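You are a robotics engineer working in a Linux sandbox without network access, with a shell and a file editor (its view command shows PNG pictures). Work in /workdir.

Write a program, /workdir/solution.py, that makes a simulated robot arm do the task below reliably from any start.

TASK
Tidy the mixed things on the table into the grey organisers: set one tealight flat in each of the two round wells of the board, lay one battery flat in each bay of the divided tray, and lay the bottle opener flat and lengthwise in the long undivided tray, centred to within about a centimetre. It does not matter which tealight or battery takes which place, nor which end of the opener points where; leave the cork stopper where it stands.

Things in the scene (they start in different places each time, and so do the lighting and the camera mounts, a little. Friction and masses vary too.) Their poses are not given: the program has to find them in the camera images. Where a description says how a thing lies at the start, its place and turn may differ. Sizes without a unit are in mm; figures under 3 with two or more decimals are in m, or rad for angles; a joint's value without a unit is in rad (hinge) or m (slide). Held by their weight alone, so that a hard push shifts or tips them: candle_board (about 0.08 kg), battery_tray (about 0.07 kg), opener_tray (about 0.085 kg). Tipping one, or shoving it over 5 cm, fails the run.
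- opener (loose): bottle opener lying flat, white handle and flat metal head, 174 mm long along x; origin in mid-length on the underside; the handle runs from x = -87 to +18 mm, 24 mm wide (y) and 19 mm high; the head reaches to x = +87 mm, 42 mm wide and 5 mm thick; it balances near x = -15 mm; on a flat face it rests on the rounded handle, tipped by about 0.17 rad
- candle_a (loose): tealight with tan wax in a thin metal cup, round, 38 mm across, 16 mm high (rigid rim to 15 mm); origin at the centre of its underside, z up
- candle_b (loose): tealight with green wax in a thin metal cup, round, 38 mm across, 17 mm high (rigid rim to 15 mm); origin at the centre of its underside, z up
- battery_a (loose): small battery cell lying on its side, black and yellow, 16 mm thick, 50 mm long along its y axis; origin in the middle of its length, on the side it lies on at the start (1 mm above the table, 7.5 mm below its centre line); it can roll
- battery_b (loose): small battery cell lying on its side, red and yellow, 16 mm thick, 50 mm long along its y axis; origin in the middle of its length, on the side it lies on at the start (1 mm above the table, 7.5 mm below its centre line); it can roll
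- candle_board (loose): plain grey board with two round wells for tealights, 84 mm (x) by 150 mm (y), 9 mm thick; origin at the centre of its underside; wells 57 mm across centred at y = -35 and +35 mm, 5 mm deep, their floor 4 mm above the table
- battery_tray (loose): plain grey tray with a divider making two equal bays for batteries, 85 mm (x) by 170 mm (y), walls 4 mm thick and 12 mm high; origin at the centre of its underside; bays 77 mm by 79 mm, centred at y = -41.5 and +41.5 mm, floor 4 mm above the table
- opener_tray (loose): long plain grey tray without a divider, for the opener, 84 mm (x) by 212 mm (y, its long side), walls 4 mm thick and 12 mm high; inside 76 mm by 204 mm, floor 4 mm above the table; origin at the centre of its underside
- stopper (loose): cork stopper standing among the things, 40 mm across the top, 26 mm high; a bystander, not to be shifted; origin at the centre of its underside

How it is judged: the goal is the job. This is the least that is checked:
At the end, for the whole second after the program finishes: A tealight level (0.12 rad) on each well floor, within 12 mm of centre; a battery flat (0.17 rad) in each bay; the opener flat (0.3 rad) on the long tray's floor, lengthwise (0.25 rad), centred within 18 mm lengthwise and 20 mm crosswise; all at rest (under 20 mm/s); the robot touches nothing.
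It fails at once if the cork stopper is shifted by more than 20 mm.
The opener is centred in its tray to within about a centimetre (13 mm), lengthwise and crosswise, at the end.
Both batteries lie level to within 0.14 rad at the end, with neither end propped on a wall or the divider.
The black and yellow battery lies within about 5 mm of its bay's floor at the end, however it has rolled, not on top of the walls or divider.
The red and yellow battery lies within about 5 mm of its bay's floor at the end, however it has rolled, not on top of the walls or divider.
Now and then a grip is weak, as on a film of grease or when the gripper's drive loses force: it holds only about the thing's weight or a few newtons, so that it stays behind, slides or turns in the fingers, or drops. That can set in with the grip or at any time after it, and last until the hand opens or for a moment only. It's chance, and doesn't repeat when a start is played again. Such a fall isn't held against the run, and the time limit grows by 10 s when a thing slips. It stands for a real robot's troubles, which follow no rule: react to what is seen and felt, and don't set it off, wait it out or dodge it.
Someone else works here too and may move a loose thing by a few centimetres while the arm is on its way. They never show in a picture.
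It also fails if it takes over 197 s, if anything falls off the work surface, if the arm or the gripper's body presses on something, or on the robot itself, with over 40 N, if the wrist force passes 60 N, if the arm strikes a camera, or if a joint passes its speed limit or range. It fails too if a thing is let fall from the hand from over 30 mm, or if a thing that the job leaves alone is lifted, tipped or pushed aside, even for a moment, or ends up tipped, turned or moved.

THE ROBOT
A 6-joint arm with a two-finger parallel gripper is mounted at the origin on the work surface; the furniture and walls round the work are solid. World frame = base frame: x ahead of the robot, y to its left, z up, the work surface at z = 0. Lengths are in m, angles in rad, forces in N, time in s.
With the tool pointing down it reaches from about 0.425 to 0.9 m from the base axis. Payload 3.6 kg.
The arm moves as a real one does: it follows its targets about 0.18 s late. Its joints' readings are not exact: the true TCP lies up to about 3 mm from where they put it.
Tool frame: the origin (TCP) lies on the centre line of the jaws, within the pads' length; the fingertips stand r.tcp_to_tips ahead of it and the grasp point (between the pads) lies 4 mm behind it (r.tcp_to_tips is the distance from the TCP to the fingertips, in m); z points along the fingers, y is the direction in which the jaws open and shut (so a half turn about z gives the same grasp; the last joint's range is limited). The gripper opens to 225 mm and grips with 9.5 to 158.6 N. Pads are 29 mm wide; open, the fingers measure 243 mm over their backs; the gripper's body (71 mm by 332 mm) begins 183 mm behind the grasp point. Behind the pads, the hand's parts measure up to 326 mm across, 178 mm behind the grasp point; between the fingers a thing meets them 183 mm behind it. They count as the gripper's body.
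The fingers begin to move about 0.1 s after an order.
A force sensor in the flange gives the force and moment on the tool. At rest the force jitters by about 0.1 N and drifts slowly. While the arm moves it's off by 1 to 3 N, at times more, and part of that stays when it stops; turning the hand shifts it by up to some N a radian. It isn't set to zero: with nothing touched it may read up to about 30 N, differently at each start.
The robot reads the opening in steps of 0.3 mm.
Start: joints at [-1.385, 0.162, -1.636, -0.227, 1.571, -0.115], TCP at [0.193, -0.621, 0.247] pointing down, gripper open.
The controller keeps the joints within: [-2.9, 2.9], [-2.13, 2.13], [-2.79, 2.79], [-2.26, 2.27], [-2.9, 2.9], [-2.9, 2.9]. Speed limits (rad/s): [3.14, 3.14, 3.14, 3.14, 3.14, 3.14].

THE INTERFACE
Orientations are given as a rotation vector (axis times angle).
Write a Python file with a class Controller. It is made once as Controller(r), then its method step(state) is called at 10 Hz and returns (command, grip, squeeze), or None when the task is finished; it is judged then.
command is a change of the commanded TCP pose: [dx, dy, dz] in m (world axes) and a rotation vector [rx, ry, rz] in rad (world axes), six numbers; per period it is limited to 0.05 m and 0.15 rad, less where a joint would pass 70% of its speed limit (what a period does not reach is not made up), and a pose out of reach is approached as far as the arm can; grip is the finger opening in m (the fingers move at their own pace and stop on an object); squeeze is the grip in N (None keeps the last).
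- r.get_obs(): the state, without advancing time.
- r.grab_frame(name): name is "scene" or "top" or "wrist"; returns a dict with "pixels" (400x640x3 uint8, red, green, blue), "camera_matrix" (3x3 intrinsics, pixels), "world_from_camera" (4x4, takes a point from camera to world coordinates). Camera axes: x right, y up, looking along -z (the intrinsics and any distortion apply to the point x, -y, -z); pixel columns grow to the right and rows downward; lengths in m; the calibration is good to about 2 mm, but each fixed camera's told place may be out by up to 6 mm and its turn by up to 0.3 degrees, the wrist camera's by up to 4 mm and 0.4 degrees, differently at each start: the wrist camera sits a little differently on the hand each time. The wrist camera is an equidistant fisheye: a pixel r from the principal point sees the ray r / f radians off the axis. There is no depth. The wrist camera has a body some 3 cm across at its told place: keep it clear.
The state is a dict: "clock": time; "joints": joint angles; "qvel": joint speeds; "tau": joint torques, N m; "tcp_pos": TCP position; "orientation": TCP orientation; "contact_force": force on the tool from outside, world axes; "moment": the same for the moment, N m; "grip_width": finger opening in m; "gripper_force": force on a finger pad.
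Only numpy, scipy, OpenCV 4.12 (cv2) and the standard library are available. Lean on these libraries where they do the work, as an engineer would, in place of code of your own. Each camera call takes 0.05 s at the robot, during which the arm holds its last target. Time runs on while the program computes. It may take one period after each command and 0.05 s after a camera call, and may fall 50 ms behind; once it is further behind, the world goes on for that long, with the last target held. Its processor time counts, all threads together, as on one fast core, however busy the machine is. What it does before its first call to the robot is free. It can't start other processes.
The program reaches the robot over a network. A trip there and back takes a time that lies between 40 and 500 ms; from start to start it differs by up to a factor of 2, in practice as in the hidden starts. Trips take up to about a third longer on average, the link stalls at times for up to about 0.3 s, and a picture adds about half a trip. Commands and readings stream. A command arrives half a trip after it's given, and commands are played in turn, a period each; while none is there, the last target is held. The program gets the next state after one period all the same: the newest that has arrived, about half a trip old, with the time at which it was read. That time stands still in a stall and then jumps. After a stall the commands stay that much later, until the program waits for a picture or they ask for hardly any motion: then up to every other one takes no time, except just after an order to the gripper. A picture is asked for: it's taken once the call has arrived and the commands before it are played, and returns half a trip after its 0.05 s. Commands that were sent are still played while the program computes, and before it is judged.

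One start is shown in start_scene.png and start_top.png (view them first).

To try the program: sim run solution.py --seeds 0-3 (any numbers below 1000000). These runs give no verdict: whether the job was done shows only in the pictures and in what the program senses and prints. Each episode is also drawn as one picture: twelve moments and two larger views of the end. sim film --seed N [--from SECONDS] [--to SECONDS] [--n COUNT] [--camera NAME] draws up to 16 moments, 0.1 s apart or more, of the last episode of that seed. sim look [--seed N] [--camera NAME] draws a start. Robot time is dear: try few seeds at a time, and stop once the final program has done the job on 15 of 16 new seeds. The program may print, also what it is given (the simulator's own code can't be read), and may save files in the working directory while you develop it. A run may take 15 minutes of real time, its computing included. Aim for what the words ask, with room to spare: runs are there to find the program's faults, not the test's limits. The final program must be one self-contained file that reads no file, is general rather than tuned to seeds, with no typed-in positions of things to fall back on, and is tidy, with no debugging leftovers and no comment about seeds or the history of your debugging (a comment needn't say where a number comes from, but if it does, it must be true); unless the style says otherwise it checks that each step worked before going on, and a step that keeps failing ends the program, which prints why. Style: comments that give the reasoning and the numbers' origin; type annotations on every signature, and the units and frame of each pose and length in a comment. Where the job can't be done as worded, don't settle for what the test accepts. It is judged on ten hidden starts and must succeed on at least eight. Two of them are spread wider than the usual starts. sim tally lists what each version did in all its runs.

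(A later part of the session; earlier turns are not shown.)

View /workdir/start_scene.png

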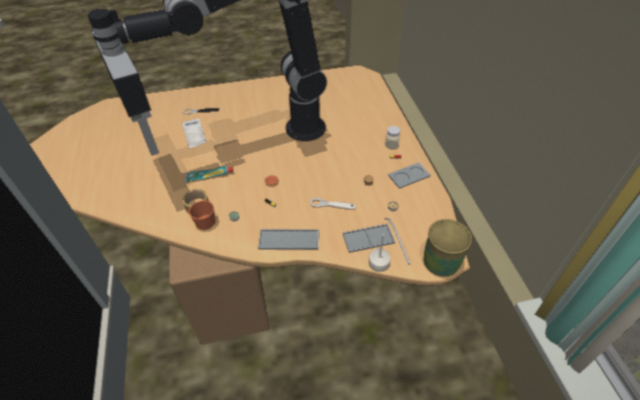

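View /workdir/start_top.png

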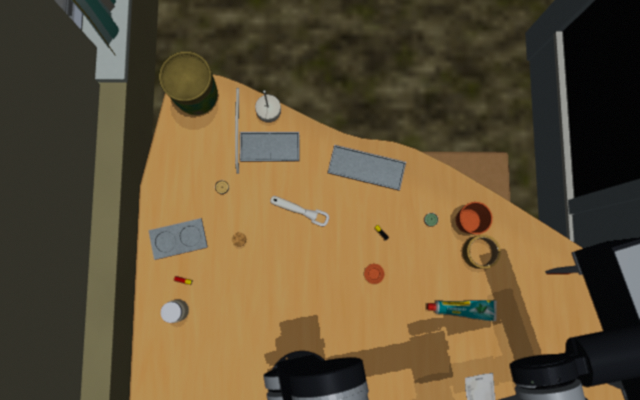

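```bash
cd /workdir && sim run solution.py --seeds 411-415 | grep -v -e ': in place' -e printed -e drawn
```

```bash
cd /workdir && sed -n 1,480p solution.py
```

```bash
cd /workdir && sed -n 481,800p solution.py
```

```bash
cd /workdir && sed -n '801,$p' solution.py
```

```text
seed 411: ran (105.78 s, 10.54 s of it while the program computed)
  peaks (forces smoothed over 0.04 s; joint_speed as a share of its limit): {'wrist_N': 3.4, 'joint_speed': 0.36}; upsets: ['candle_a was moved 29 mm at 69.7 s']
     99.6 s  done: all five things are in their places
seed 412: ran (114.32 s, 8.88 s of it while the program computed)
  peaks (forces smoothed over 0.04 s; joint_speed as a share of its limit): {'wrist_N': 3.71, 'joint_speed': 0.42}
    109.4 s  done: all five things are in their places
seed 413: ran (105.09 s, 10.37 s of it while the program computed)
  peaks (forces smoothed over 0.04 s; joint_speed as a share of its limit): {'wrist_N': 3.4, 'joint_speed': 0.3}; upsets: ['candle_a was moved 29 mm at 5.9 s']
     99.6 s  done: all five things are in their places
seed 414: ran (120.64 s, 8.84 s of it while the program computed)
  peaks (forces smoothed over 0.04 s; joint_speed as a share of its limit): {'wrist_N': 3.35, 'joint_speed': 0.45}
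    115.5 s  done: all five things are in their places
seed 415: ran (122.26 s, 9.44 s of it while the program computed)
  peaks (forces smoothed over 0.04 s; joint_speed as a share of its limit): {'wrist_N': 5.08, 'joint_speed': 0.32}
    116.8 s  done: all five things are in their places
5 run
```

```text
"""Tidy two tealights, two batteries and a bottle opener into their grey organisers.

The top camera finds everything roughly.  The wrist camera, calibrated on the gripper's own
pads, measures each thing just before it is grasped, its organiser just before it is set down,
and the result afterwards.  A thing that slips is looked for and fetched again.

Units are m, rad, N and s.  Coordinates are in the world frame (z = 0 on the table) unless a
comment names another.  A "pose" is planar: (x, y, yaw).  Each thing has its "own frame", with
the origin at the centre of its underside and x along its long side.  The tool always points
down; the "hand frame" is its planar pose: origin under the TCP, jaws moving along y, camera
on the +x side.
"""
from collections.abc import Callable, Generator, Sequence
from functools import cache
from itertools import product
from typing import Any, NamedTuple

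import cv2
import numpy as np
from scipy import ndimage, optimize
from scipy.spatial.transform import Rotation

Array = np.ndarray
Command = tuple[Array, float, float]  # TCP change (m, rad, world), opening (m), squeeze (N)
Steps = Generator[Command, None, Any]  # an action: yields one command per period
MM = 1e-3


# ---------------------------------------------------------------- planar geometry

def wrap(angle: Any, period: float = 2 * np.pi) -> Any:
    """The equivalent of `angle` (rad) that is nearest to zero."""
    return (angle + period / 2) % period - period / 2


def to_world(pose: Array, points: Any) -> Array:
    """Points (..., 2) given in the frame `pose` (..., 3), expressed in its parent frame (m)."""
    x, y = np.moveaxis(np.asarray(points, float), -1, 0)
    c, s = np.cos(pose[..., 2]), np.sin(pose[..., 2])
    return np.stack([pose[..., 0] + c * x - s * y, pose[..., 1] + s * x + c * y], -1)


def invert(pose: Array) -> Array:
    """The parent frame's pose as seen from the frame `pose` (m, rad)."""
    return np.r_[to_world(np.array([0, 0, -pose[2]]), -pose[:2]), -pose[2]]


def compose(pose: Array, local: Any) -> Array:
    """The pose `local`, given in the frame `pose`, expressed in its parent frame (m, rad)."""
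    return np.r_[to_world(pose, local[:2]), pose[2] + local[2]]


def distance(a: Array, b: Array) -> float:
    """Horizontal distance (m) between two points or poses of one frame."""
    return float(np.hypot(a[0] - b[0], a[1] - b[1]))


def grid(xs: Any, ys: Any) -> Array:
    """All pairs (x, y), as rows."""
    return np.stack(np.meshgrid(xs, ys), -1).reshape(-1, 2).astype(float)


def circle(count: int) -> Array:
    """Unit vectors spread evenly round a circle."""
    angles = np.arange(count) * 2 * np.pi / count
    return np.c_[np.cos(angles), np.sin(angles)]


# ---------------------------------------------------------------- what the things look like

class Cue(NamedTuple):
    """One piece of visual evidence for a thing, scored from 0 to 1."""
    kind: str  # "area": channel is high; "edge": higher inside; "line": lower than both sides
    channel: str  # key of View.channels
    points: Array  # (n, 2), m, own frame
    normals: Array  # (n, 2), outward unit vectors, own frame
    heights: tuple[float, float]  # m above the underside: where facing the camera, elsewhere
    contrast: float  # channel difference that counts as clear; negative if lower inside
    floor: float  # the score left if the cue is wholly missing


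Outline = tuple[Array, Array]  # points (mm, own frame) and their outward unit normals


def area(channel: str, points: Array, height: float, floor: float = 0.02) -> Cue:
    """A patch of colour; `points` and `height` in mm, own frame."""
    return Cue("area", channel, points * MM, 0 * points, (height * MM, height * MM), 1.0, floor)


def contour(kind: str, channel: str, parts: Sequence[Outline], heights: tuple[float, float],
            contrast: float, floor: float = 0.02) -> Cue:
    """An edge or a dark line along `parts`; `heights` in mm, own frame."""
    points, normals = (np.vstack(column) for column in zip(*parts))
    return Cue(kind, channel, points * MM, normals, (heights[0] * MM, heights[1] * MM),
               contrast, floor)


def ring(radius: float, x: float = 0.0, count: int = 20) -> Outline:
    """A circle round (x, 0); mm, own frame."""
    return circle(count) * radius + [x, 0], circle(count)


def flanks(x0: float, x1: float, half_width: float, count: int,
           sides: Sequence[int] = (-1, 1)) -> Outline:
    """The lines y = side * half_width from x0 to x1; mm, own frame."""
    points = grid(np.linspace(x0, x1, count), np.multiply(sides, half_width))
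    return points, np.sign(points) * [0, 1]


def crossbars(xs: Sequence[float], half_width: float, count: int) -> Outline:
    """Lines across the thing at each of `xs`; mm, own frame."""
    points = grid(xs, np.linspace(-half_width, half_width, count))
    return points, np.where(points < 0, -1.0, 1.0) * [1, 0]


class Thing(NamedTuple):
    """Shape and appearance of a loose thing."""
    size: Array  # length, width, height; m, own frame
    period: float  # rad, the turn that leaves its look unchanged; 0 if it is round
    looks: list[list[Cue]]  # alternative appearances, each with its cheapest cue first
    gate: str  # channel that is high round its centre, to skip hopeless places quickly
    trust: float = 0.3  # the least score at which a wrist-camera fit is believed


def organiser(length: float, width: float, height: float, marks: Sequence[Outline]) -> Thing:
    """A grey rectangle with dark `marks` (well rims, divider) inside; mm, own frame."""
    a, b = length / 2, width / 2
    # The ends count apart from the flanks, as only the length tells the three organisers apart.
    cues = [area("grey", grid([12 - a, a - 12], [8 - b, b - 8]), 6),
            contour("edge", "cool", [flanks(6 - a, a - 6, b, 16)], (0, height), 0.15),
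            contour("edge", "cool", [crossbars([-a, a], b - 5, 12)], (0, height), 0.15)]
    if marks:
        cues.append(contour("line", "light", marks, (8, 8), 0.04, floor=0.7))
    return Thing(np.array([length, width, height]) * MM, np.pi, [cues], "grey")


def battery(colour: str, trust: float) -> Thing:
    """A cell that is yellow over about 18 mm at its +x end, as wrist pictures show."""
    outline = [flanks(-21, 21, 8, 8), crossbars([-25, 25], 4, 4)]
    cues = [area("yellow", grid([12, 19], [-3, 3]), 12),
            area(colour, grid([-19, -12, -5, 2], [-3, 3]), 12),
            contour("edge", "blue", outline, (8, 9), -0.25),
            # Unlike a patch of shadow, the cap stands out from both the body and the ground.
            contour("edge", "bright", [crossbars([7], 4, 4)], (15, 15), -0.06, floor=0.7),
            contour("edge", "cool", [flanks(11, 22, 8, 4)], (8, 9), -0.1, floor=0.2),
            area("ground", grid([-20, -7, 7, 20], [-13, 13]), 4)]
    return Thing(np.array([50, 16, 16]) * MM, 2 * np.pi, [cues], "near_yellow", trust)


def tealight(looks: list[list[Cue]], gate: str, trust: float) -> Thing:
    """A tealight with the given appearances."""
    return Thing(np.array([38, 38, 16]) * MM, 0.0, looks, gate, trust)


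WAX = circle(8) * 11  # mm, own frame: between wick and rim
# Sizes are the task's; the opener's outline was traced from a rectified wrist picture.
# The handle's two flanks count apart, or the rim of a tray would pass for it.
OPENER_CUES = [
    contour("edge", "white", [flanks(-60, -15, 11, 2)], (10, 11), 0.03, floor=0.6),
    contour("edge", "white", [flanks(-78, -8, 10.7, 9, sides=[-1])], (10, 11), 0.05),
    contour("edge", "white", [flanks(-78, -8, 10.7, 9, sides=[1])], (10, 11), 0.05),
    contour("edge", "white", [flanks(47, 72, 20, 4), flanks(33, 38, 12, 2), flanks(8, 20, 8.7, 2)],
            (8, 10), 0.05, floor=0.2),
    contour("edge", "white", [crossbars([-86, 86], 5, 4)], (8, 10), 0.06, floor=0.2),
    area("grey", np.vstack([grid([-58, -35, -10, 35], [-3, 3]), grid([60], [-16, 16])]), 12),
    area("black", grid([-74, -70], [0]), 14, floor=0.6)]  # the hole to hang it by
THINGS = {
    "board": organiser(150, 84, 9, [ring(28.5, -35), ring(28.5, 35)]),
    "divided tray": organiser(170, 85, 12, [crossbars([0], 33, 10)]),
    "long tray": organiser(212, 84, 12, []),
    "black battery": battery("black", 0.4),  # higher, as any yellow beside a shadow resembles it
    "red battery": battery("red", 0.3),
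    "opener": Thing(np.array([174, 42, 19]) * MM, 2 * np.pi, [OPENER_CUES], "grey"),
    "green tealight": tealight(
        [[area("green", WAX, 15), contour("edge", "warm", [ring(18.5)], (8, 15), -0.07),
          area("ground", circle(12) * 26, 4), area("ground", circle(12) * 33, 4)]],
        "near_green", 0.45),
    # Tan wax has the table's colour, so there only the cup's dark grey rim shows; on an
    # organiser it is the wax that stands out.
    "tan tealight": tealight(
        [[contour("line", "light", [ring(18.3, count=9)], (13, 15), 0.06, floor=0.3),
          area("tan", WAX, 15),
          contour("line", "light", [ring(18.3, count=24)], (13, 15), 0.05),
          contour("edge", "warm", [ring(20)], (13, 15), -0.02, floor=0.6)],
         [area("grey", circle(8) * 23, 6), area("tan", circle(8) * 14, 15),
          area("grey", circle(16) * 30, 8), area("tan", WAX / 2, 15),
          contour("edge", "cool", [ring(17)], (15, 15), -0.15)]],
        "near_mottled", 0.25),
    "stopper": Thing(np.array([40, 40, 26]) * MM, 0.0,
                     [[area("mottled", WAX, 26), area("cork", WAX, 26),
                       contour("edge", "light", [ring(20)], (20, 26), -0.1, floor=0.5),
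                       contour("edge", "warm", [ring(20)], (20, 26), 0.04)]],
                     "cork"),
}
HOME = {"black battery": "divided tray", "red battery": "divided tray", "opener": "long tray",
        "green tealight": "board", "tan tealight": "board"}
ORGANISERS = ("board", "divided tray", "long tray")


# ---------------------------------------------------------------- vision

CELL = 4 * MM  # spacing of the places that are searched
# The map (m, world) spans the part of the table ahead of the arm that the top camera sees.
MAP_X, MAP_Y = np.arange(0.08, 0.86, CELL), np.arange(-0.62, 0.62, CELL)


def ramp(value: Array, zero: float, one: float) -> Array:
    """A soft threshold: 0 at `zero`, 1 at `one`."""
    return np.clip((value - zero) / (one - zero), 0, 1)


def excess(image: Array, size: int) -> Array:
    """How far spots narrower than `size` pixels rise above their surroundings."""
    smooth = cv2.blur(image, (3, 3))  # or noise would set the surroundings' level
    return image - cv2.morphologyEx(smooth, cv2.MORPH_OPEN, np.ones((size, size), np.uint8))


def colour_channels(pixels: Array) -> dict[str, Array]:
    """Per-pixel evidence for the cues.  Differences of logarithms change little in shadow; the
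    ramps were set by trial on practice pictures, to tell the things from the wood and clutter.

    "warm" is red against green and "cool" is blue against both; "crevice" is how much darker a
    narrow spot is than its surroundings; "ground" is whatever a thing can lie on.
    """
    r, g, b = cv2.split(np.log(pixels.astype(np.float32) + 6))  # +6 damps noise in the dark
    warm, cool = r - g, b - (r + g) / 2
    wood = ramp(cool, -0.2, -0.32) * ramp(cool, -1.5, -1.2)
    grey = ramp(cool, -0.36, -0.2) * ramp(np.abs(warm), 0.4, 0.25)
    # A smudge on the lens washes a thing's colour toward that of its surroundings, so a paint
    # counts if it is strong, or if it is faint but stands out.  From the wrist a cell is up to
    # 15 pixels wide and a tealight 36.
    yellow = (np.maximum(ramp(g - b, 0.7, 1.1), ramp(excess(g - b, 19), 0.1, 0.22))
              * ramp(warm, 0.4, 0.28))
    red = np.maximum(ramp(warm, 0.5, 0.85),
                     ramp(excess(warm, 19), 0.08, 0.18) * ramp(warm, 0.3, 0.4))
    green = (np.maximum(ramp(g - np.maximum(r, b), 0.01, 0.05), ramp(excess(-warm, 41), 0.08, 0.14)
                        * ramp(warm, 0.1, 0.05) * ramp(g - b, 0.12, 0.2))
             * ramp(warm, -0.7, -0.5) * ramp(cool, -0.6, -0.4))  # not the deep green of the tin
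    mottled = ramp(cv2.blur(np.abs(g - cv2.blur(g, (7, 7))), (3, 3)), 0.008, 0.025)
    dark = excess(-r, 25)  # wide enough for a cell together with its shadow
    near = np.ones((13, 13), np.uint8)
    return {"light": r, "bright": g, "blue": b, "white": np.minimum(r, b),
            "warm": warm, "cool": cool,
            "grey": grey, "ground": np.minimum(wood + grey, 1) * ramp(warm, -0.22, -0.12),
            "yellow": yellow, "near_yellow": cv2.dilate(yellow, near, iterations=2),
            "green": green, "near_green": cv2.dilate(green, near),
            "red": red, "crevice": excess(-r, 15),
            # Haze turns the black cell brown, but it stays darker than all round it.
            "black": np.maximum(ramp(r, 4.4, 3.9), ramp(dark, 0.1, 0.3)) * (1 - red),
            "wood": wood * ramp(warm, 0.65, 0.5),
            "tan": wood * ramp(warm, 0.4, 0.25) * ramp(warm, -0.1, -0.02),
            "cork": wood * ramp(warm, 0.7, 0.55) * ramp(warm, 0.1, 0.25),
            "mottled": mottled, "near_mottled": cv2.dilate(mottled, near, iterations=2)}


def project(points: Array, camera: Array, matrix: Array, fisheye: bool) -> Array:
    """Pixels (column, row) of points (..., 3; m) in the frame of the 4x4 pose `camera`."""
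    local = (points - camera[:3, 3]) @ camera[:3, :3]
    if fisheye:
        radius = np.hypot(local[..., 0], local[..., 1]) + 1e-9
        scale = np.arctan2(radius, -local[..., 2]) / radius
    else:
        scale = -1 / local[..., 2]
    return matrix[:2, 2] + local[..., :2] * scale[..., None] * [matrix[0, 0], -matrix[1, 1]]


def sample(image: Array, pixels: Array) -> Array:
    """Bilinear values at pixels (..., 2); NaN outside the picture."""
    return ndimage.map_coordinates(image, [pixels[..., 1], pixels[..., 0]], order=1, cval=np.nan)


class Sighting(NamedTuple):
    """A thing as found in one picture."""
    pose: Array  # m, rad, world
    score: float  # 0 to 1


class View:
    """One calibrated picture, in which things are found by fitting their cues."""

    # A point that cannot be seen scores between a match and a mismatch, and counts for little.
    HIDDEN_SCORE, HIDDEN_WEIGHT = 0.25, 0.3
    REACH = 3 * MM  # how far to each side of a contour it is probed: a top-camera pixel

    def __init__(self, frame: dict[str, Any], camera: Array, fisheye: bool) -> None:
        """`camera` is the 4x4 world pose (m) of the camera."""
        self.camera, self.matrix, self.fisheye = camera, frame["camera_matrix"], fisheye
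        self.channels = colour_channels(frame["pixels"])

    def hide(self, solids: Sequence[Array]) -> None:
        """Blank out what lies behind convex solids, each given by corners (n, 3; m, world)."""
        mask = np.zeros(self.channels["light"].shape, np.uint8)
        for corners in solids:
            pixels = project(corners, self.camera, self.matrix, self.fisheye)
            cv2.fillConvexPoly(mask, cv2.convexHull(pixels.round().astype(np.int32)), 1)
        for channel in self.channels.values():
            channel[mask > 0] = np.nan

    def read(self, channel: str, points: Array, z: Any) -> Array:
        """A channel's values at points (..., 2) and heights `z` (m, world)."""
        heights = np.broadcast_to(z, points.shape[:-1])[..., None]
        pixels = project(np.concatenate([points, heights], -1),
                         self.camera, self.matrix, self.fisheye)
        return sample(self.channels[channel], pixels)

    def rate(self, cue: Cue, poses: Array, base: float, reach: float) -> Array:
        """A cue's score for each of `poses` (n, 3; world), the underside at height `base` (m),
        with contours probed `reach` (m) to each side."""
        points = to_world(poses[:, None], cue.points)
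        if cue.kind == "area":
            values = self.read(cue.channel, points, base + cue.heights[0])
        else:
            normals = to_world(poses[:, None] * [0, 0, 1], cue.normals)
            # A side that faces the camera is outlined by its foot, any other by its top.
            facing = np.sum(normals * (self.camera[:2, 3] - points), -1) > 0
            z = base + np.where(facing, *cue.heights)
            inner = self.read(cue.channel, points - reach * normals, z)
            outer = self.read(cue.channel, points + reach * normals, z)
            if cue.kind == "edge":
                step = (inner - outer) / cue.contrast
            else:
                # Weighting the darker side keeps a plain edge from passing for a line.
                sides = 0.75 * np.minimum(inner, outer) + 0.25 * np.maximum(inner, outer)
                step = (sides - self.read(cue.channel, points, z)) / cue.contrast
            values = step / np.hypot(step, 1)  # saturates, so no single strong edge can win
        hidden = np.isnan(values)
        mean = np.average(np.where(hidden, self.HIDDEN_SCORE, values), 1,
                          np.where(hidden, self.HIDDEN_WEIGHT, 1.0))
        return cue.floor + (1 - cue.floor) * np.maximum(mean, 0)

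    def refine(self, thing: Thing, cues: list[Cue], pose: Array, base: float) -> Sighting:
        """Climb from `pose` (world) to the best fit nearby, the underside at `base` (m)."""
        # One unit moves the thing, or turns its ends, by 1 mm.
        units = np.diag([MM, MM, 2 * MM / thing.size[0]])[:3 if thing.period else 2]
        simplex = np.vstack([np.zeros(len(units)), np.eye(len(units))])

        def loss(shift: Array, reach: float) -> float:
            trial = (pose + shift @ units)[None]
            return -float(np.prod([self.rate(cue, trial, base, reach) for cue in cues]))

        # A wrist pixel spans little over 1 mm, so its sharp contours are first caught with a
        # wide probe and then pinned down with a close one.
        shift = simplex[0]
        for reach in (4 * MM, 2 * MM) if self.fisheye else (self.REACH,):
            best = optimize.minimize(loss, shift, (reach,), "Nelder-Mead", options={
                "initial_simplex": shift + simplex * 0.6 * reach / MM, "xatol": 0.2, "fatol": 0.01})
            shift = best.x
        return Sighting(pose + shift @ units, -best.fun)

    def find(self, name: str, places: Array, base: float = 0.0, count: int = 1) -> list[Sighting]:
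        """Up to `count` separate fits per look, best first, with the thing centred near one of
        `places` (n, 2; m, world) and its underside at height `base` (m)."""
        thing = THINGS[name]
        places = places[~(self.read(thing.gate, places, base + thing.size[2] / 2) < 0.3)]
        if not thing.period:  # with no turns to try there is time for the finer grid a rim needs
            places = (places[:, None] + grid([-MM, MM], [-MM, MM])).reshape(-1, 2)
        turn = min(0.2, 9 * MM / thing.size[0])  # rad: the ends move 4.5 mm a step at most
        yaws = np.arange(0, thing.period or turn, turn)
        found = []
        for cues in thing.looks:
            poses = np.c_[np.repeat(places, len(yaws), 0), np.tile(yaws, len(places))]
            scores = np.ones(len(poses))
            for cue in cues:  # each cue thins out the candidates for the dearer ones after it
                scores = scores * self.rate(cue, poses, base, self.REACH)
                keep = np.argsort(-scores)[:max(1000, len(poses) // 8)]
                keep = keep[scores[keep] >= 0.2 * scores.max(initial=0)]
                poses, scores = poses[keep], scores[keep]
            for _ in range(count):
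                if len(poses):
                    found.append(self.refine(thing, cues, poses[0], base))
                    poses = poses[np.hypot(*(poses - poses[0])[:, :2].T) > thing.size[1]]
        return sorted(found, key=lambda sighting: -sighting.score)


def calibrate_wrist(frame: dict[str, Any], tool: Array, opening: float) -> tuple[Array, float]:
    """Correct the wrist camera's told mount by fitting the outlines of the two red pads.

    `tool` is the 4x4 world pose of the TCP and `opening` the jaws' (m) when the picture was
    taken.  Returns the true camera's 4x4 pose in the told one's frame, and the fit's score.
    """
    told = np.linalg.inv(tool) @ frame["world_from_camera"]
    pixels = frame["pixels"].astype(np.float32)
    redness = cv2.GaussianBlur(pixels[..., 0] - 1.6 * pixels[..., 1], None, 0.7)
    # The red part of a pad (m, tool frame), fitted to pictures from ten different mounts.
    x, face, back, tip, root = 13.2 * MM, opening / 2, opening / 2 + 2.3 * MM, 3.7 * MM, -97 * MM
    pad = np.array([[[x, face, tip], [-x, face, tip]], [[-x, face, tip], [-x, face, root]],
                    [[-x, back, root], [x, back, root]], [[x, back, root], [x, back, tip]]])
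    ends = np.stack([pad, pad * [1, -1, 1]])  # finger, edge, end, xyz
    along = np.linspace(0.15, 0.85, 12)[:, None]
    points = ends[:, :, :1] * (1 - along) + ends[:, :, 1:] * along

    def correction(error: Array) -> Array:
        """4x4 pose for a shift in mm and a turn in tenths of a degree, camera frame."""
        pose = np.eye(4)
        pose[:3, :3] = Rotation.from_rotvec(error[3:] / 10, degrees=True).as_matrix()
        pose[:3, 3] = error[:3] * MM
        return pose

    def loss(error: Array, reach: float) -> float:
        edges = project(points, told @ correction(error), frame["camera_matrix"], True)
        normals = (edges[:, :, -1:] - edges[:, :, :1])[..., ::-1] * [1, -1]
        outward = np.sum(normals * (edges - edges.mean((1, 2), keepdims=True)), -1, keepdims=True)
        offset = reach * np.sign(outward) * normals / np.linalg.norm(normals, axis=-1)[..., None]
        step = sample(redness, edges - offset) - sample(redness, edges + offset)
        # The stated bounds are 4 of these units each; a weak prior settles what the pads do not.
        return float(4e-4 * error @ error - np.mean(step / np.hypot(step, 80)))

    error = np.zeros(6)
    for reach in (4.0, 1.2):  # pixels: wide enough to catch the edges, then precise
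        best = optimize.minimize(loss, error, (reach,), "BFGS", options={"eps": 0.02, "gtol": 2e-4})
        error = best.x
    return correction(error), -best.fun


def table_places(top: View) -> Array:
    """The map's points (n, 2; m, world) that lie on the table top."""
    places = grid(MAP_X, MAP_Y)
    light = top.read("light", places, 0.0)
    wood = (top.read("wood", places, 0.0) > 0.5) & (light > np.nanpercentile(light, 70) - 0.5)
    # Shadows and things make holes in the lit wood; the hull of its largest patch fills them.
    labels, _ = ndimage.label(ndimage.binary_opening(wood.reshape(len(MAP_Y), -1), iterations=2))
    largest = labels == 1 + np.argmax(np.bincount(labels.ravel())[1:])
    table = largest.astype(np.uint8)
    cv2.fillConvexPoly(table, cv2.convexHull(cv2.findNonZero(table)), 1)
    return places[(table.ravel() > 0) & (np.hypot(*places.T) > 0.22)]  # clear of the arm's base


def survey(top: View) -> dict[str, list[Sighting]]:
    """Candidates for every thing in a picture from the top camera, best first."""
    places = table_places(top)
    found = {name: top.find(name, places, count=3) for name in THINGS}

    def merit(choice: tuple[Sighting, ...]) -> float:
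        apart = all(distance(choice[i - 1].pose, choice[i].pose) > 0.08 for i in range(3))
        return apart * float(np.prod([sighting.score for sighting in choice]))

    # The organisers resemble one another, so they are chosen together, a width apart at least.
    for name, sighting in zip(ORGANISERS, max(product(*(found[name] for name in ORGANISERS)),
                                              key=merit, default=())):
        found[name] = [sighting]
    return found


# ---------------------------------------------------------------- planning

# Where things belong (m, the organiser's own frame), from the task's description.
SLOTS = {"board": np.array([[-35, 0], [35, 0]]) * MM,
         "divided tray": np.array([[-41.5, 0], [41.5, 0]]) * MM,
         "long tray": np.zeros((1, 2))}
FLOOR = 4 * MM  # height of all three organisers' floors above the table
WELL_RADIUS = 28.5 * MM
# Half the inside of a tray's slot (m, along x and y of its own frame).
HALF_BAY = {"divided tray": np.array([39.5, 38.5]) * MM, "long tray": np.array([102, 38]) * MM}
PAD_WIDTH = 29 * MM  # along x of the hand frame
FINGER_THICKNESS = 9 * MM  # half of 243 mm over the backs less 225 mm between the pads
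# Pressed on the table the arm gave some 55 N per mm, too stiff to feel its way over a slow link.
# So the fingertips keep clear of all that is under them by more than the arm's 3 mm error.
TIP_CLEARANCE = 4 * MM
# The last joint turns +-2.9 rad from about the hand's bearing; this leaves it a margin.
MAX_TWIST = 2.2


class Grip(NamedTuple):
    """Where and how the jaws shut on a thing, or let go of it."""
    hand: Array  # pose of the hand frame; m, rad, world (for a "hold", the thing's own frame)
    tips: float  # height of the fingertips; m, in the same frame
    width: float  # m, the thing between the pads
    opening: float  # m, the jaws when they are off the thing


def finger_prints(inner: float, outer: float, margin: float) -> Array:
    """Points (m, hand frame) under both fingers as the jaws go from the opening `inner` to
    `outer`, and `margin` round them (all m)."""
    x = PAD_WIDTH / 2 + margin
    ys = np.linspace(inner / 2 - margin, outer / 2 + FINGER_THICKNESS + margin, 8)
    return grid(np.linspace(-x, x, 14), np.r_[ys, -ys])


@cache
def holds(name: str) -> list[tuple[float, Grip]]:
```

```text
    """The ways to grasp a thing (m, rad, own frame) with their costs, cheapest first.  All but
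    the central, square ones with 9 mm to spare on each side are for tight spots."""
    # Per way: x, y (mm) and yaw of the hand, the width gripped and the width to clear (mm), cost.
    if name == "opener":
        # By the handle (22 mm in the jaws) where it balances; as a last resort by its round ends.
        ways = [(x, 0, 0, 22, 24, abs(x + 15) / 10) for x in range(-65, 0, 10)]
        ways += [(0, y, np.pi / 2, 173, 174, 9 + abs(y) / 7) for y in (-6, -3, 0, 3, 6)]
    elif HOME[name] == "board":
        ways = [(slide * np.cos(turn), slide * np.sin(turn), turn, 38, 38, abs(slide) / 7)
                for turn in np.arange(12) * np.pi / 12 for slide in (0, -10, 10)]
    else:  # across the cell, which squares itself up in the jaws; or else by its ends
        ways = [(x, 0, turn, 16, 28 if turn else 16, abs(x) / 8 + 4 * abs(turn))
                for x in range(-24, 25, 8) for turn in (0, -0.35, 0.35)]
        ways += [(0, y, np.pi / 2, 48, 50, 3 + abs(y) / 7) for y in range(-12, 13, 6)]
    options = [(cost + (9 - gap) / 4, Grip(np.array([x * MM, y * MM, turn + flip]), 0.0,
                                           width * MM, (span + 2 * gap) * MM))
               for (x, y, turn, width, span, cost), flip, gap in product(ways, (0, np.pi), (9, 3))]
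    return sorted(options, key=lambda option: option[0])


class Scene:
    """What is believed about the table, and the choice of grips and routes from it."""

    def __init__(self) -> None:
        self.poses: dict[str, Array] = {}  # m, rad, world
        self.misses: list[Array] = []  # hand poses at which a grasp failed; m, rad, world
        self.clutter_map = np.zeros((len(MAP_Y), len(MAP_X)))

    def map_clutter(self, top: View) -> None:
        """Mark the cups, jars and such, which have no model: all that is not a known thing and
        is either not wood-coloured or is narrow and dark, like the wall of the tape roll."""
        places = grid(MAP_X, MAP_Y)
        clutter = np.zeros(len(places), bool)
        for z in (0.0, 0.07):  # m: their heights are unknown, and a cup's rim overhangs its foot
            marks = (top.read("wood", places, z) < 0.5) | (top.read("crevice", places, z) > 0.4)
            behind = places + (places - top.camera[:2, 3]) * z / (top.camera[2, 3] - z)
            for name, pose in self.poses.items():  # 15 mm more takes in a thing's shadow
                reach = THINGS[name].size[:2] / 2 + 15 * MM
                marks &= np.any(np.abs(to_world(invert(pose), behind)) > reach, 1)
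            clutter |= marks
        self.clutter_map = ndimage.gaussian_filter(
            clutter.reshape(self.clutter_map.shape).astype(float), 15 * MM / CELL)

    def clutter(self, points: Array) -> float:
        """How near the worst of `points` (n, 2; m, world) is to clutter: 0.5 at its edge,
        nearly 0 from 30 mm away."""
        return float(np.nan_to_num(
            sample(self.clutter_map, (points - [MAP_X[0], MAP_Y[0]]) / CELL)).max())

    def height(self, points: Array, names: Sequence[str]) -> Array:
        """Height (m) of the things `names`, or else the table, at points (n, 2; m, world)."""
        heights = np.zeros(len(points))
        for name in names:
            if name not in self.poses or distance(self.poses[name], points[0]) > 0.3:
                continue
            local, size = to_world(invert(self.poses[name]), points), THINGS[name].size
            inside = np.all(np.abs(local) < size[:2] / 2, 1)
            if name in ORGANISERS:
                offsets = np.abs(local) - SLOTS[name][-1]
                hollow = (np.hypot(*offsets.T) < WELL_RADIUS if name == "board"
                          else np.all(np.abs(offsets) < HALF_BAY[name], 1))
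                top = np.where(hollow, FLOOR, size[2])
            else:
                top = self.base(name) + size[2]
                if name == "opener":  # the handle is narrower than the head
                    inside &= (local[:, 0] > 30 * MM) | (np.abs(local[:, 1]) < 12 * MM)
                elif not THINGS[name].period:
                    berth = 4 * MM if name == "stopper" else 0.0  # it must not be touched
                    inside = np.hypot(*local.T) < size[0] / 2 + berth
            heights = np.maximum(heights, inside * top)
        return heights

    def base(self, name: str) -> float:
        """The lowest (m, world) that a thing's underside can be, given what it lies on."""
        outline = to_world(self.poses[name], circle(8) * THINGS[name].size[:2] * 0.45)
        return float(self.height(outline, ORGANISERS).min())

    def slot_of(self, name: str) -> int | None:
        """The slot in which a thing lies as it should, if any."""
        home = HOME[name]
        if name not in self.poses:
            return None
        local = compose(invert(self.poses[home]), self.poses[name])
        for index, slot in enumerate(SLOTS[home]):
            if home == "board":  # the cup meets the well's wall at 9.5 mm
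                good = distance(local, slot) < 8 * MM
            elif home == "divided tray":  # both ends inside the walls, so neither is propped
                ends = to_world(local, [[-25 * MM, 0], [25 * MM, 0]])
                good = np.all(np.abs(ends - slot) < HALF_BAY[home] - MM)
            else:  # well inside the centimetre that is asked for
                good = distance(local, slot) < 8 * MM and abs(wrap(local[2], np.pi)) < 0.15
            if good:
                return index
        return None

    def free_slots(self, name: str) -> list[int]:
        """The slots for a thing that its fellow does not fill."""
        taken = [self.slot_of(other) for other in HOME
                 if other != name and HOME[other] == HOME[name]]
        return [index for index in range(len(SLOTS[HOME[name]])) if index not in taken]

    def is_tidy(self, name: str) -> bool:
        """Whether a thing lies as it should, in a slot of its own."""
        return self.slot_of(name) in self.free_slots(name)

    def assess(self, name: str, grip: Grip, yaw: float) -> tuple[float, Grip]:
        """Raise `grip` until its fingers clear all else, and give its cost for a hand now at
        `yaw` (rad, world).  Costs are weighed against mm of raising."""
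        bearing = np.arctan2(grip.hand[1], grip.hand[0])
        twist = wrap(grip.hand[2] - bearing)
        hand = np.r_[grip.hand[:2], bearing + twist]
        others = [other for other in self.poses if other != name]
        landing = to_world(hand, finger_prints(grip.opening, grip.opening, 2.5 * MM))
        swept = to_world(hand, finger_prints(grip.width + 3 * MM, grip.opening, 0.0))
        roomy = to_world(hand, finger_prints(grip.opening, grip.opening, 12 * MM))
        # The fingers may land on nothing.  As they shut they may brush a thing that is to be
        # tidied anyway, but not an organiser or the stopper.
        under = max(self.height(landing, others).max(),
                    self.height(swept, [*ORGANISERS, "stopper"]).max())
        tips = max(grip.tips, under + TIP_CLEARANCE)
        crowding = sum(np.mean(self.height(points, others) + TIP_CLEARANCE > tips + 0.1 * MM)
                       for points in (swept, roomy))
        cost = ((tips - grip.tips) / MM + 3 * crowding + 6 * self.clutter(roomy)
                + 0.15 * abs(twist) + 0.2 * abs(hand[2] - yaw) + 1e3 * (abs(twist) > MAX_TWIST))
        return cost, grip._replace(hand=hand, tips=tips)

    def plan_pick(self, name: str, yaw: float) -> Grip:
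        """The best grasp of a thing where it lies, for a hand now at `yaw` (rad, world)."""
        # A tealight is held higher, as the fingertips will have to stay above its well.
        tips = self.base(name) + TIP_CLEARANCE + (1.5 * MM if HOME[name] == "board" else 0.0)
        least, best = np.inf, None
        for cost, hold in holds(name):
            if cost >= least:
                break
            hand = compose(self.poses[name], hold.hand)
            price, grip = self.assess(name, hold._replace(hand=hand, tips=tips), yaw)
            price += cost + 5 * sum(
                distance(hand, miss) < 6 * MM and abs(wrap(hand[2] - miss[2], np.pi)) < 0.2
                for miss in self.misses)
            if price < least:
                least, best = price, grip
        return best

    def is_hemmed_in(self, name: str) -> bool:
        """Whether its neighbours keep the fingertips above a thing's middle."""
        return name in self.poses and (
            self.plan_pick(name, 0.0).tips > self.base(name) + THINGS[name].size[2] / 2)

    def plan_place(self, name: str, hold: Grip, yaw: float) -> Grip:
        """The best release of a thing into a free slot, for a hand now at `yaw` (rad, world).
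        `hold` gives the hand's pose and the fingertips' height in the thing's own frame."""
        home = HOME[name]
        # How it may lie; rad, the organiser's frame.
        turns = {"board": np.arange(24) * np.pi / 12, "long tray": (0, np.pi),
                 "divided tray": np.arange(4) * np.pi / 2}[home]
        others = [other for other in self.poses if other != name and other != home]
        outline = grid(np.linspace(-0.6, 0.6, 15), np.linspace(-0.6, 0.6, 7))
        tips = FLOOR + hold.tips + 1.5 * MM  # let go just above the floor, never pressed on it
        options = []
        for slot, turn in product(self.free_slots(name), turns):
            pose = compose(self.poses[home], [*SLOTS[home][slot], turn])
            # 7 mm a side: the TCP was seen to sway 4 mm as the joints reverse to rise.
            cost, grip = self.assess(
                name, Grip(compose(pose, hold.hand), tips, hold.width, hold.width + 14 * MM), yaw)
            blocked = self.height(to_world(pose, outline * THINGS[name].size[:2]), others).max()
            if home == "divided tray":
                # The cells go side by side across the tray, unless one would then point at clutter
                # within 80 mm: that may be the thin arch, which would hide it from the checks.
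                ahead = to_world(pose, [[-0.08, 0], [0.08, 0]])
                cost += abs(np.cos(turn)) + 20 * self.clutter(ahead)
            options.append((cost + blocked / MM, grip))
        return min(options, key=lambda option: option[0])[1]

    def route(self, start: Array, goal: Array, load: str | None = None) -> Array:
        """The sideways bow (x, y; m, world) for a way between two points (m, world).  It stays
        within the arm's reach.  A carried thing, `load`, is low and might drop, so it is kept
        from the clutter, the stopper and, if that costs little, the other things."""
        along = np.linspace(0, 1, 21)[:, None]
        line = start[:2] + along * (goal[:2] - start[:2])
        sideways = (goal[:2] - start[:2])[::-1] * [1, -1]
        hazards = [(np.zeros(2), 0.425, 10.0)]  # centre and radius (m, world), weight
        if load:
            hazards += [(pose, 0.09, 3.0) if name == "stopper" else (pose, 0.06, 1.5)
                        for name, pose in self.poses.items() if name not in (load, *ORGANISERS)]

        def intrusion(way: Array, centre: Array, radius: float) -> float:
            """How much (m) the way cuts into a circle (m, world), beyond what its ends do."""
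            gaps = np.hypot(*(way - centre[:2]).T)
            return max(0.0, min(radius, gaps[0], gaps[-1]) - gaps.min())

        def cost(bow: Array) -> float:
            way = line + np.sin(np.pi * along) * bow
            return (float(np.linalg.norm(bow)) + (0.15 * self.clutter(way) if load else 0.0)
                    + sum(weight * intrusion(way, centre, radius)
                          for centre, radius, weight in hazards))

        return min((part * sideways for part in np.linspace(-0.3, 0.3, 31)), key=cost)


# ---------------------------------------------------------------- motion

PERIOD = 0.1  # s
TRAVEL_HEIGHT = 0.1  # m, empty fingertips: above the 70 to 87 mm cups and jar beside the work
SEARCH_HEIGHT = 0.17  # m, off the beaten track: above the 150 mm tin and spike at the far edge
LOOK_OPENING = 0.056  # m: wide enough for the wrist camera to see a thing between the fingers
CARRY_HEIGHT = 0.036  # m, a carried thing's underside: over the 26 mm stopper, yet a short fall
SQUEEZE = 15.0  # N: ample for things this light, yet they slide before the wrist is overloaded


class Setback(Exception):
    """A step did not work; it may be tried again."""


class Stuck(Exception):
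    """The job cannot go on."""


class Arm:
    """Smooth, watched motions of the downward-pointing hand."""

    def __init__(self, state: dict[str, Any], tcp_to_tips: float) -> None:
        self.state, self.tcp_to_tips = state, tcp_to_tips
        self.opening = state["grip_width"]  # m, as ordered
        self.held_width = 0.0  # m, the jaws on a held thing; 0 with an empty hand
        self.adopt_reading()

    def adopt_reading(self) -> None:
        """Take the pose of the resting arm as its target, which cannot be read back."""
        self.target = self.reading()
        self.rotation = Rotation.from_rotvec(self.state["orientation"])

    def tool(self) -> Array:
        """The TCP's 4x4 pose as read; m, world."""
        pose = np.eye(4)
        pose[:3, :3] = Rotation.from_rotvec(self.state["orientation"]).as_matrix()
        pose[:3, 3] = self.state["tcp_pos"]
        return pose

    def reading(self) -> Array:
        """The hand's x, y, yaw and fingertip height as read; m, rad, world."""
        tool = self.tool()
        return np.r_[tool[:2, 3], np.arctan2(tool[1, 0], tool[0, 0]), tool[2, 3] - self.tcp_to_tips]

    def tick(self, target: Array, watch: Callable[[], None] | None = None) -> Steps:
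        """Order `target` (as in `reading`) for one period, then check the new state."""
        rotation = Rotation.from_euler("xz", [np.pi, target[2]])
        change = np.r_[(target - self.target)[[0, 1, 3]],
                       (rotation * self.rotation.inv()).as_rotvec()]
        self.target, self.rotation = target, rotation
        yield change, self.opening, SQUEEZE
        if self.state["grip_width"] < self.held_width - 1.5 * MM:
            raise Setback("it slipped in the fingers")
        if watch:
            watch()

    def wait(self, done: Callable[[], bool], watch: Callable[[], None] | None = None) -> Steps:
        """Hold still until `done`; False after 3 s, which outlasts the lag, link and stalls."""
        for _ in range(round(3 / PERIOD)):
            yield from self.tick(self.target, watch)
            if done():
                return True
        return False

    def move(self, hand: Array, tips: float, speed: float, bow: Any = (0.0, 0.0),
             watch: Callable[[], None] | None = None) -> Steps:
        """Ease the target to the pose `hand` and height `tips` (m, rad, world) with a peak
        `speed` (m/s), bowed at mid-way by `bow` (x, y; m, world)."""
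        start, change = self.target, np.r_[hand, tips] - self.target
        length = np.hypot(np.linalg.norm(change[[0, 1, 3]]), 2 * np.linalg.norm(bow))
        # The cubic ease peaks at 1.5 times its mean speed; also keep to 1.1 rad/s and 0.8 m/s2.
        duration = max(1.5 * length / speed, 1.5 * abs(change[2]) / 1.1, np.sqrt(6 * length / 0.8))
        for time in np.linspace(0, 1, 1 + int(np.ceil(duration / PERIOD)))[1:]:
            part = time * time * (3 - 2 * time)
            yield from self.tick(
                start + part * change + np.sin(np.pi * part) * np.r_[bow, 0, 0], watch)

    def settle(self, watch: Callable[[], None] | None = None) -> Steps:
        """Wait until the arm is within 1.5 mm and 0.01 rad of its target."""
        def arrived() -> bool:
            error = self.reading() - self.target
            return np.linalg.norm(error[[0, 1, 3]]) < 1.5 * MM and abs(wrap(error[2])) < 0.01

        if not (yield from self.wait(arrived, watch)):
            self.adopt_reading()
            raise Setback("the arm did not reach its target")

    def rise(self, tips: float) -> Steps:
        """Go straight up until the fingertips are at least at height `tips` (m, world)."""
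        if tips > self.target[3]:
            yield from self.move(self.target[:3], tips, 0.08 if self.held_width else 0.15)

    def descend(self, hand: Array, tips: float) -> Steps:
        """Sink gently to the pose `hand` and height `tips` (m, rad, world)."""
        unloaded = self.state["contact_force"].copy()

        def watch() -> None:
            # The sensor is off by 1 to 3 N in motion, at times more.
            if np.linalg.norm(self.state["contact_force"] - unloaded) > 10:
                raise Setback("the hand met something on its way down")

        try:
            yield from self.move(hand, tips, 0.05, watch=watch)
            yield from self.settle(watch)
        except Setback:  # at once take back the part that the lagging arm has yet to make
            self.held_width = 0.0
            yield from self.tick(np.r_[self.target[:3], self.reading()[3] + 2 * MM])
            raise

    def release(self, opening: float) -> Steps:
        """Set the empty or letting-go jaws to `opening` (m)."""
        self.opening, self.held_width = opening, 0.0
        if not (yield from self.wait(lambda: abs(self.state["grip_width"] - opening) < 1.5 * MM)):
            raise Setback("the jaws did not open")

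    def grip_is_weak(self) -> bool:
        """Whether the pads feel less than half of the ordered squeeze."""
        return self.state["gripper_force"] < SQUEEZE / 2

    def clasp(self) -> Steps:
        """Shut the jaws; returns whether they stopped on something."""
```

```text
        self.opening, self.held_width = 0.0, 0.0
        last_change = self.state

        def stopped() -> bool:
            nonlocal last_change
            state = self.state
            if abs(state["grip_width"] - last_change["grip_width"]) > 0.5 * MM:
                last_change = state
            # Jaws that stand still without any force have not had the order yet.
            pressing = state["gripper_force"] > 0 and state["clock"] - last_change["clock"] > 0.2
            return pressing or state["grip_width"] < 3 * MM

        yield from self.wait(stopped)
        if self.state["grip_width"] > 3 * MM:  # the thinnest part of any thing measures 5 mm
            self.held_width = self.state["grip_width"]
            # This keeps the full squeeze, but the jaws do not snap shut over a thing they lose.
            self.opening = self.held_width - 2.5 * MM
        return self.held_width > 0


# ---------------------------------------------------------------- the task

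MAX_TRIES = 5  # per thing
TIME_LIMIT = 197.0  # s
TRY_TIME = 17.0  # s, about the least that one thing takes from fetching to checking


def box(xs: Sequence[float], ys: Sequence[float], zs: Sequence[float]) -> Array:
    """All points (n, 3) with the given coordinates."""
    return np.array(list(product(xs, ys, zs)))


def around(centre: Array, radius: float) -> Array:
    """Places to search (n, 2) within `radius` of `centre`; m, world."""
    steps = CELL * np.arange(-(radius // CELL), radius / CELL)
    offsets = grid(steps, steps)
    return centre[:2] + offsets[np.hypot(*offsets.T) < radius]


class Controller:
    """Runs the job as a generator that gives one command per period."""

    def __init__(self, r: Any) -> None:
        self.robot = r
        self.arm = Arm(r.get_obs(), r.tcp_to_tips)
        # The arm hides nothing from the top camera at its start; drawn in to 0.5 m from the
        # base on that bearing it also passes the cabinet widely (x, y, yaw, tips; m, rad, world).
        self.parking = self.arm.reading()
        self.parking[:2] *= 0.5 / np.linalg.norm(self.parking[:2])
        self.mount_error = np.eye(4)  # true wrist camera in the told one's frame; m
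        self.leads: dict[str, list[Sighting]] = {}  # other places where a thing might be
        self.rough: set[str] = set()  # the things last measured by the top camera
        self.faint: set[str] = set()  # the things that a last look before grasping has missed
        self.just_seen: set[str] = set()  # the things measured in the latest picture
        self.surveyed = False  # whether nothing was handled since the last look from the top
        self.scene = Scene()
        self.job = self.run()

    def step(self, state: dict[str, Any]) -> Command | None:
        """The next command, or None when the job is over."""
        self.arm.state = state
        try:
            return next(self.job, None)
        except (Stuck, Setback) as trouble:
            self.say(f"giving up: {trouble}")
            return None

    def say(self, text: str) -> None:
        """Report progress."""
        print(f"{self.arm.state['clock']:5.1f} s  {text}")

    # ------------------------------------------------------------ looking

    def look_from_top(self) -> View:
        """Find everything afresh; the arm must be out of the way."""
        frame = self.robot.grab_frame("top")
        view = View(frame, frame["world_from_camera"], fisheye=False)
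        before, self.scene.poses = self.scene.poses, {}
        self.leads, self.surveyed = survey(view), True
        for name, sightings in self.leads.items():
            if name in before:  # a fit where the thing was last seen counts double
                sightings.sort(key=lambda lead: -lead.score
                               * (2 if distance(lead.pose, before[name]) < 0.025 else 1))
            while sightings and name not in self.scene.poses:
                self.accept(name, sightings.pop(0).pose)
        self.rough = set(self.scene.poses)
        return view

    def accept(self, name: str, pose: Array) -> None:
        """Believe that a thing is at `pose` (m, rad, world), as the latest picture shows."""
        poses = self.scene.poses
        if name == "stopper" and any(distance(pose, poses[other]) < 0.025
                                     for other in poses if HOME.get(other) == "board"):
            return  # a tealight taken for cork
        for other in poses.keys() - self.just_seen:  # an organiser takes its contents along
            if HOME.get(other) == name and self.scene.slot_of(other) is not None:
                poses[other] = compose(pose, compose(invert(poses[name]), poses[other]))
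        poses[name] = pose
        self.just_seen.add(name)

    def look_from_wrist(self, load: Sequence[Array] = ()) -> View:
        """A picture from the resting hand, with the hand and its `load` (corner points of
        convex solids; m, world) blanked out."""
        frame = self.robot.grab_frame("wrist")
        view = View(frame, frame["world_from_camera"] @ self.mount_error, fisheye=True)
        self.arm.state = self.robot.get_obs()
        self.just_seen.clear()
        # The hand as pictured (m, tool frame): fingers that thicken upward, and the body in
        # short pieces because the fisheye bends its edge.
        y = self.arm.state["grip_width"] / 2
        finger = np.vstack([box([-0.015, 0.015], [y - 0.002, y + 0.01], [0.008]),
                            box([-0.017, 0.017], [y - 0.002, y + 0.021], [-0.18])])
        body = [box([-0.035, 0.035], [edge, edge + 0.04], [-0.18, -0.26])
                for edge in np.arange(-0.18, 0.18, 0.04)]
        tool = self.arm.tool()
        view.hide([*load, *(part @ tool[:3, :3].T + tool[:3, 3]
                            for part in [finger, finger * [1, -1, 1], *body])])
        return view

    def update(self, view: View, name: str, radius: float = 0.07) -> bool:
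        """Measure a thing anew within `radius` (m) of where it was; returns whether it is there.
        The default covers the top camera's error and a shift of a few centimetres."""
        base = 0.0 if name in ORGANISERS else self.scene.base(name)
        found = view.find(name, around(self.scene.poses[name], radius), base)
        if not found:
            return False
        shift = (found[0].pose - self.scene.poses[name]) * [1, 1, 0]
        agrees = np.linalg.norm(shift) < 12 * MM  # less than someone else would have moved it
        # A fit just where the hand last saw or left the thing needs less proof; one from a wide
        # search, which meets more look-alikes, needs more.
        doubt = 0.6 if agrees and name not in self.rough else 1.4 if radius > 0.1 else 1.0
        if found[0].score < doubt * THINGS[name].trust:
            return False
        if name in self.rough and agrees:  # this is the top camera's error, which the others share
            for other in self.rough:
                self.scene.poses[other] = self.scene.poses[other] + shift
        self.rough.discard(name)
        self.accept(name, found[0].pose)
        return True

    def update_neighbours(self, view: View, place: Array, known: Sequence[str]) -> None:
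        """Measure what may be within the fingers' reach of `place` (m, world), bar `known`."""
        for name, pose in list(self.scene.poses.items()):
            if name not in known and distance(pose, place) < THINGS[name].size[0] / 2 + 0.09:
                self.update(view, name)

    # ------------------------------------------------------------ handling

    def go(self, hand: Array, tips: float, load: str | None = None) -> Steps:
        """Travel to the pose `hand` and fingertip height `tips` (m, rad, world) and stop there;
        `load` names the thing in the hand."""
        # m/s: a thing goes slowly, lest it roll far if it drops; more so if the grip feels weak.
        speed = 0.45 if not load else 0.12 if self.arm.grip_is_weak() else 0.2
        yield from self.arm.rise(tips)
        bow = self.scene.route(self.arm.target, hand, load)
        if self.arm.target[3] > tips and distance(self.arm.target, hand) > 5 * MM:
            yield from self.arm.move(hand, min(self.arm.target[3], SEARCH_HEIGHT), speed, bow)
            bow = np.zeros(2)  # over first, then straight down
        yield from self.arm.move(hand, tips, speed, bow)
        yield from self.arm.settle()

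    def inspect(self, name: str) -> Steps:
        """Find a thing and its neighbours with the wrist camera, trying each lead in turn."""
        yield from self.arm.rise(TRAVEL_HEIGHT)
        self.arm.opening = LOOK_OPENING
        leads = [lead.pose for lead in self.leads.pop(name, [])[:2]]
        if name in self.scene.poses:
            leads.insert(0, self.scene.poses[name])
        for pose in leads:
            self.scene.poses[name] = pose
            over = self.scene.plan_pick(name, self.arm.target[2]).hand
            # A sighting some 30 mm or less from clutter may be part of it: keep well above.
            crowded = self.scene.clutter(around(pose, 0.03)) > 0.45
            height = SEARCH_HEIGHT if crowded else TRAVEL_HEIGHT
            aside = compose(over, [-0.09, -0.06, 0])  # m, hand frame: past the arch or a smudge
            for hand, tips in ((over, height), (aside, SEARCH_HEIGHT)):
                yield from self.go(hand, tips)
                view = self.look_from_wrist()
                if self.update(view, name) or self.update(view, name, 0.22):
                    self.update_neighbours(view, self.scene.poses[name], [name])
                    return
            self.rough.add(name)  # the further leads are the top camera's
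        yield from self.overview()
        raise Setback("it is not where it was expected")

    def pick(self, name: str) -> Steps:
        """Grasp a thing; returns the grip, in the thing's own frame."""
        arm, scene = self.arm, self.scene
        for _ in range(4):  # until a last look, from just above, agrees with the plan
            grip = scene.plan_pick(name, arm.target[2])
            local = compose(invert(scene.poses[name]), grip.hand)
            arm.opening = grip.opening
            if distance(arm.target, grip.hand) > 5 * MM or abs(arm.target[2] - grip.hand[2]) > 0.1:
                yield from self.go(grip.hand, TRAVEL_HEIGHT)  # line up above the clutter first
            yield from self.go(grip.hand, CARRY_HEIGHT + grip.tips)
            yield from arm.release(grip.opening)
            view = self.look_from_wrist()
            # Twice seen from higher up yet not from here, it is behind a smudge rather than gone.
            if not self.update(view, name) and name not in self.faint:
                self.faint.add(name)
                raise Setback("it is not to be seen under the hand")
            hand = compose(scene.poses[name], local)
            turn = wrap(hand[2] - grip.hand[2])
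            if distance(hand, grip.hand) < 3 * MM and abs(turn) < 0.1:
                break
            self.update_neighbours(view, hand, [name])
        else:
            raise Setback("it does not lie still")
        yield from arm.descend(np.r_[hand[:2], grip.hand[2] + turn], grip.tips)
        if (yield from arm.clasp()) and arm.grip_is_weak():  # take hold anew before lifting
            yield from arm.release(grip.opening)
            yield from arm.clasp()
        if abs(arm.held_width - grip.width) > 5 * MM:
            scene.misses.append(hand)
            yield from arm.release(grip.opening)
            raise Setback("the jaws did not shut on it squarely")
        return Grip(local, grip.tips - scene.base(name), arm.held_width, grip.opening)

    def load(self, name: str, hold: Grip) -> list[Array]:
        """Corner points (m, world) of convex solids that cover the thing in the hand."""
        size = THINGS[name].size
        if name == "opener":  # handle and head with 2 mm to spare; m, own frame
            outlines = [grid([-0.089, 0.04], [-0.014, 0.014]), grid([0.04, 0.089], [-0.023, 0.023])]
        else:
            shape = grid([-1, 1], [-1, 1]) if THINGS[name].period else circle(12)
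            outlines = [shape * (size[:2] / 2 + 2 * MM)]
        pose = compose(self.arm.target[:3], invert(hold.hand))
        base = self.arm.target[3] - hold.tips
        return [np.array([[*point, z] for point in to_world(pose, outline)
                          for z in (base, base + size[2])]) for outline in outlines]

    def deliver(self, name: str, hold: Grip) -> Steps:
        """Carry the held thing to its organiser and lower it into a free slot."""
        arm, scene, home = self.arm, self.scene, HOME[name]
        height = CARRY_HEIGHT + hold.tips
        yield from arm.rise(height)
        yield from arm.settle()  # a thing that stays behind is noticed before the hand leaves
        grip = scene.plan_place(name, hold, arm.target[2])
        # Stand back to the organiser's rim so that the hand hides little of it; not with the
        # opener, whose end would then stick out among the clutter.
        middle = to_world(invert(grip.hand), scene.poses[home][:2])  # m, hand frame
        stand = compose(grip.hand, [0.0 if name == "opener" else middle[0] - 0.045, 0, 0])
        for tips, radius in ((height, 0.07), (TRAVEL_HEIGHT, 0.15)):  # m; if need be, look wider
            yield from self.go(stand, tips, name)
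            view = self.look_from_wrist(self.load(name, hold))
            if self.update(view, home, radius):
                break
        else:
            raise Setback(f"the {home} is not where it was expected")
        self.update_neighbours(view, grip.hand, [name, home])
        grip = scene.plan_place(name, hold, arm.target[2])
        yield from self.go(grip.hand, height, name)
        yield from arm.descend(grip.hand, grip.tips)

    def put_away(self, name: str) -> Steps:
        """One try at getting a thing into its slot; it ends with an empty hand."""
        arm = self.arm
        yield from self.inspect(name)
        if self.scene.is_tidy(name):
            return
        self.surveyed = False
        hold = yield from self.pick(name)
        origin = arm.target
        try:
            yield from self.deliver(name, hold)
        except Setback as trouble:
            self.say(f"{name}: {trouble}")
            yield from self.unload(name, hold, origin)
        else:
            self.scene.poses[name] = compose(arm.target[:3], invert(hold.hand))
        yield from arm.release(hold.width + 14 * MM)
        yield from arm.rise(TRAVEL_HEIGHT)
        arm.opening = 0.08  # m; with a step back (m, hand frame) the fingers hide nothing
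        above = np.r_[self.scene.poses[name][:2], arm.target[2]]
        yield from self.go(compose(above, [-0.035, 0, 0]), TRAVEL_HEIGHT)
        view = self.look_from_wrist()
        if not (self.update(view, name) or self.update(view, name, 0.25)):
            raise Setback("it is not to be seen after letting go")
        self.update_neighbours(view, self.scene.poses[name], [name])
        if not self.scene.is_tidy(name):
            raise Setback("it is not in its place yet")

    def unload(self, name: str, hold: Grip, origin: Array) -> Steps:
        """After trouble on the way, make it safe to open the jaws, and note where the thing is.
        `origin` is the arm's target at the grasp (x, y, yaw, tips; m, rad, world)."""
        arm = self.arm
        for _ in range(MAX_TRIES):
            here = arm.reading()
            self.scene.poses[name] = compose(here[:3], invert(hold.hand))
            if max(here[3], arm.target[3]) < 0.025 or not (yield from arm.clasp()):
                return  # low enough to let go, or the thing is gone already
            try:  # still held, but perhaps askew: put it back, to be grasped afresh
                yield from self.go(origin[:3], CARRY_HEIGHT + hold.tips, name)
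                yield from arm.descend(origin[:3], origin[3] + 4 * MM)
            except Setback as trouble:
                self.say(f"{name}: {trouble}")
        raise Stuck(f"the {name} cannot be set down")

    def overview(self) -> Steps:
        """Clear the top camera's view and find everything afresh."""
        yield from self.arm.rise(TRAVEL_HEIGHT)
        yield from self.arm.move(self.parking[:3], self.parking[3], 0.45,
                                 self.scene.route(self.arm.target, self.parking))
        yield from self.arm.settle()
        self.look_from_top()

    def run(self) -> Steps:
        """The whole job: tidy each thing, then confirm from above that all are still tidy."""
        self.scene.map_clutter(self.look_from_top())
        error, score = calibrate_wrist(self.robot.grab_frame("wrist"), self.arm.tool(),
                                       self.arm.opening)
        if score > 0.3:  # otherwise the told mount, good to about 5 mm, has to do
            self.mount_error = error
        tries = dict.fromkeys(HOME, 0)
        while True:
            if any(name not in self.scene.poses for name in ORGANISERS):
                raise Stuck("an organiser cannot be found")
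            untidy = [name for name in HOME if not self.scene.is_tidy(name)]
            late = self.arm.state["clock"] > TIME_LIMIT - TRY_TIME
            if not untidy and (self.surveyed or late):  # if late, the wrist's checks must do
                self.say("done: all five things are in their places")
                return
            if late:
                raise Stuck(f"no time is left for {', '.join(untidy)}")
            if not untidy:
                yield from self.overview()
                continue
            # Batteries go first, to have time to stop rolling; but a thing that keeps failing, or
            # is hemmed in, waits for the others to be cleared away.
            untidy.sort(key=lambda name: tries[name] // 2)
            name = next((name for name in untidy if not self.scene.is_hemmed_in(name)), untidy[0])
            if tries[name] == MAX_TRIES:
                raise Stuck(f"{MAX_TRIES} tries at the {name} have failed")
            tries[name] += 1
            try:
                yield from self.put_away(name)
                self.say(f"{name}: in place")
            except Setback as trouble:
                self.say(f"{name}: {trouble}")
```

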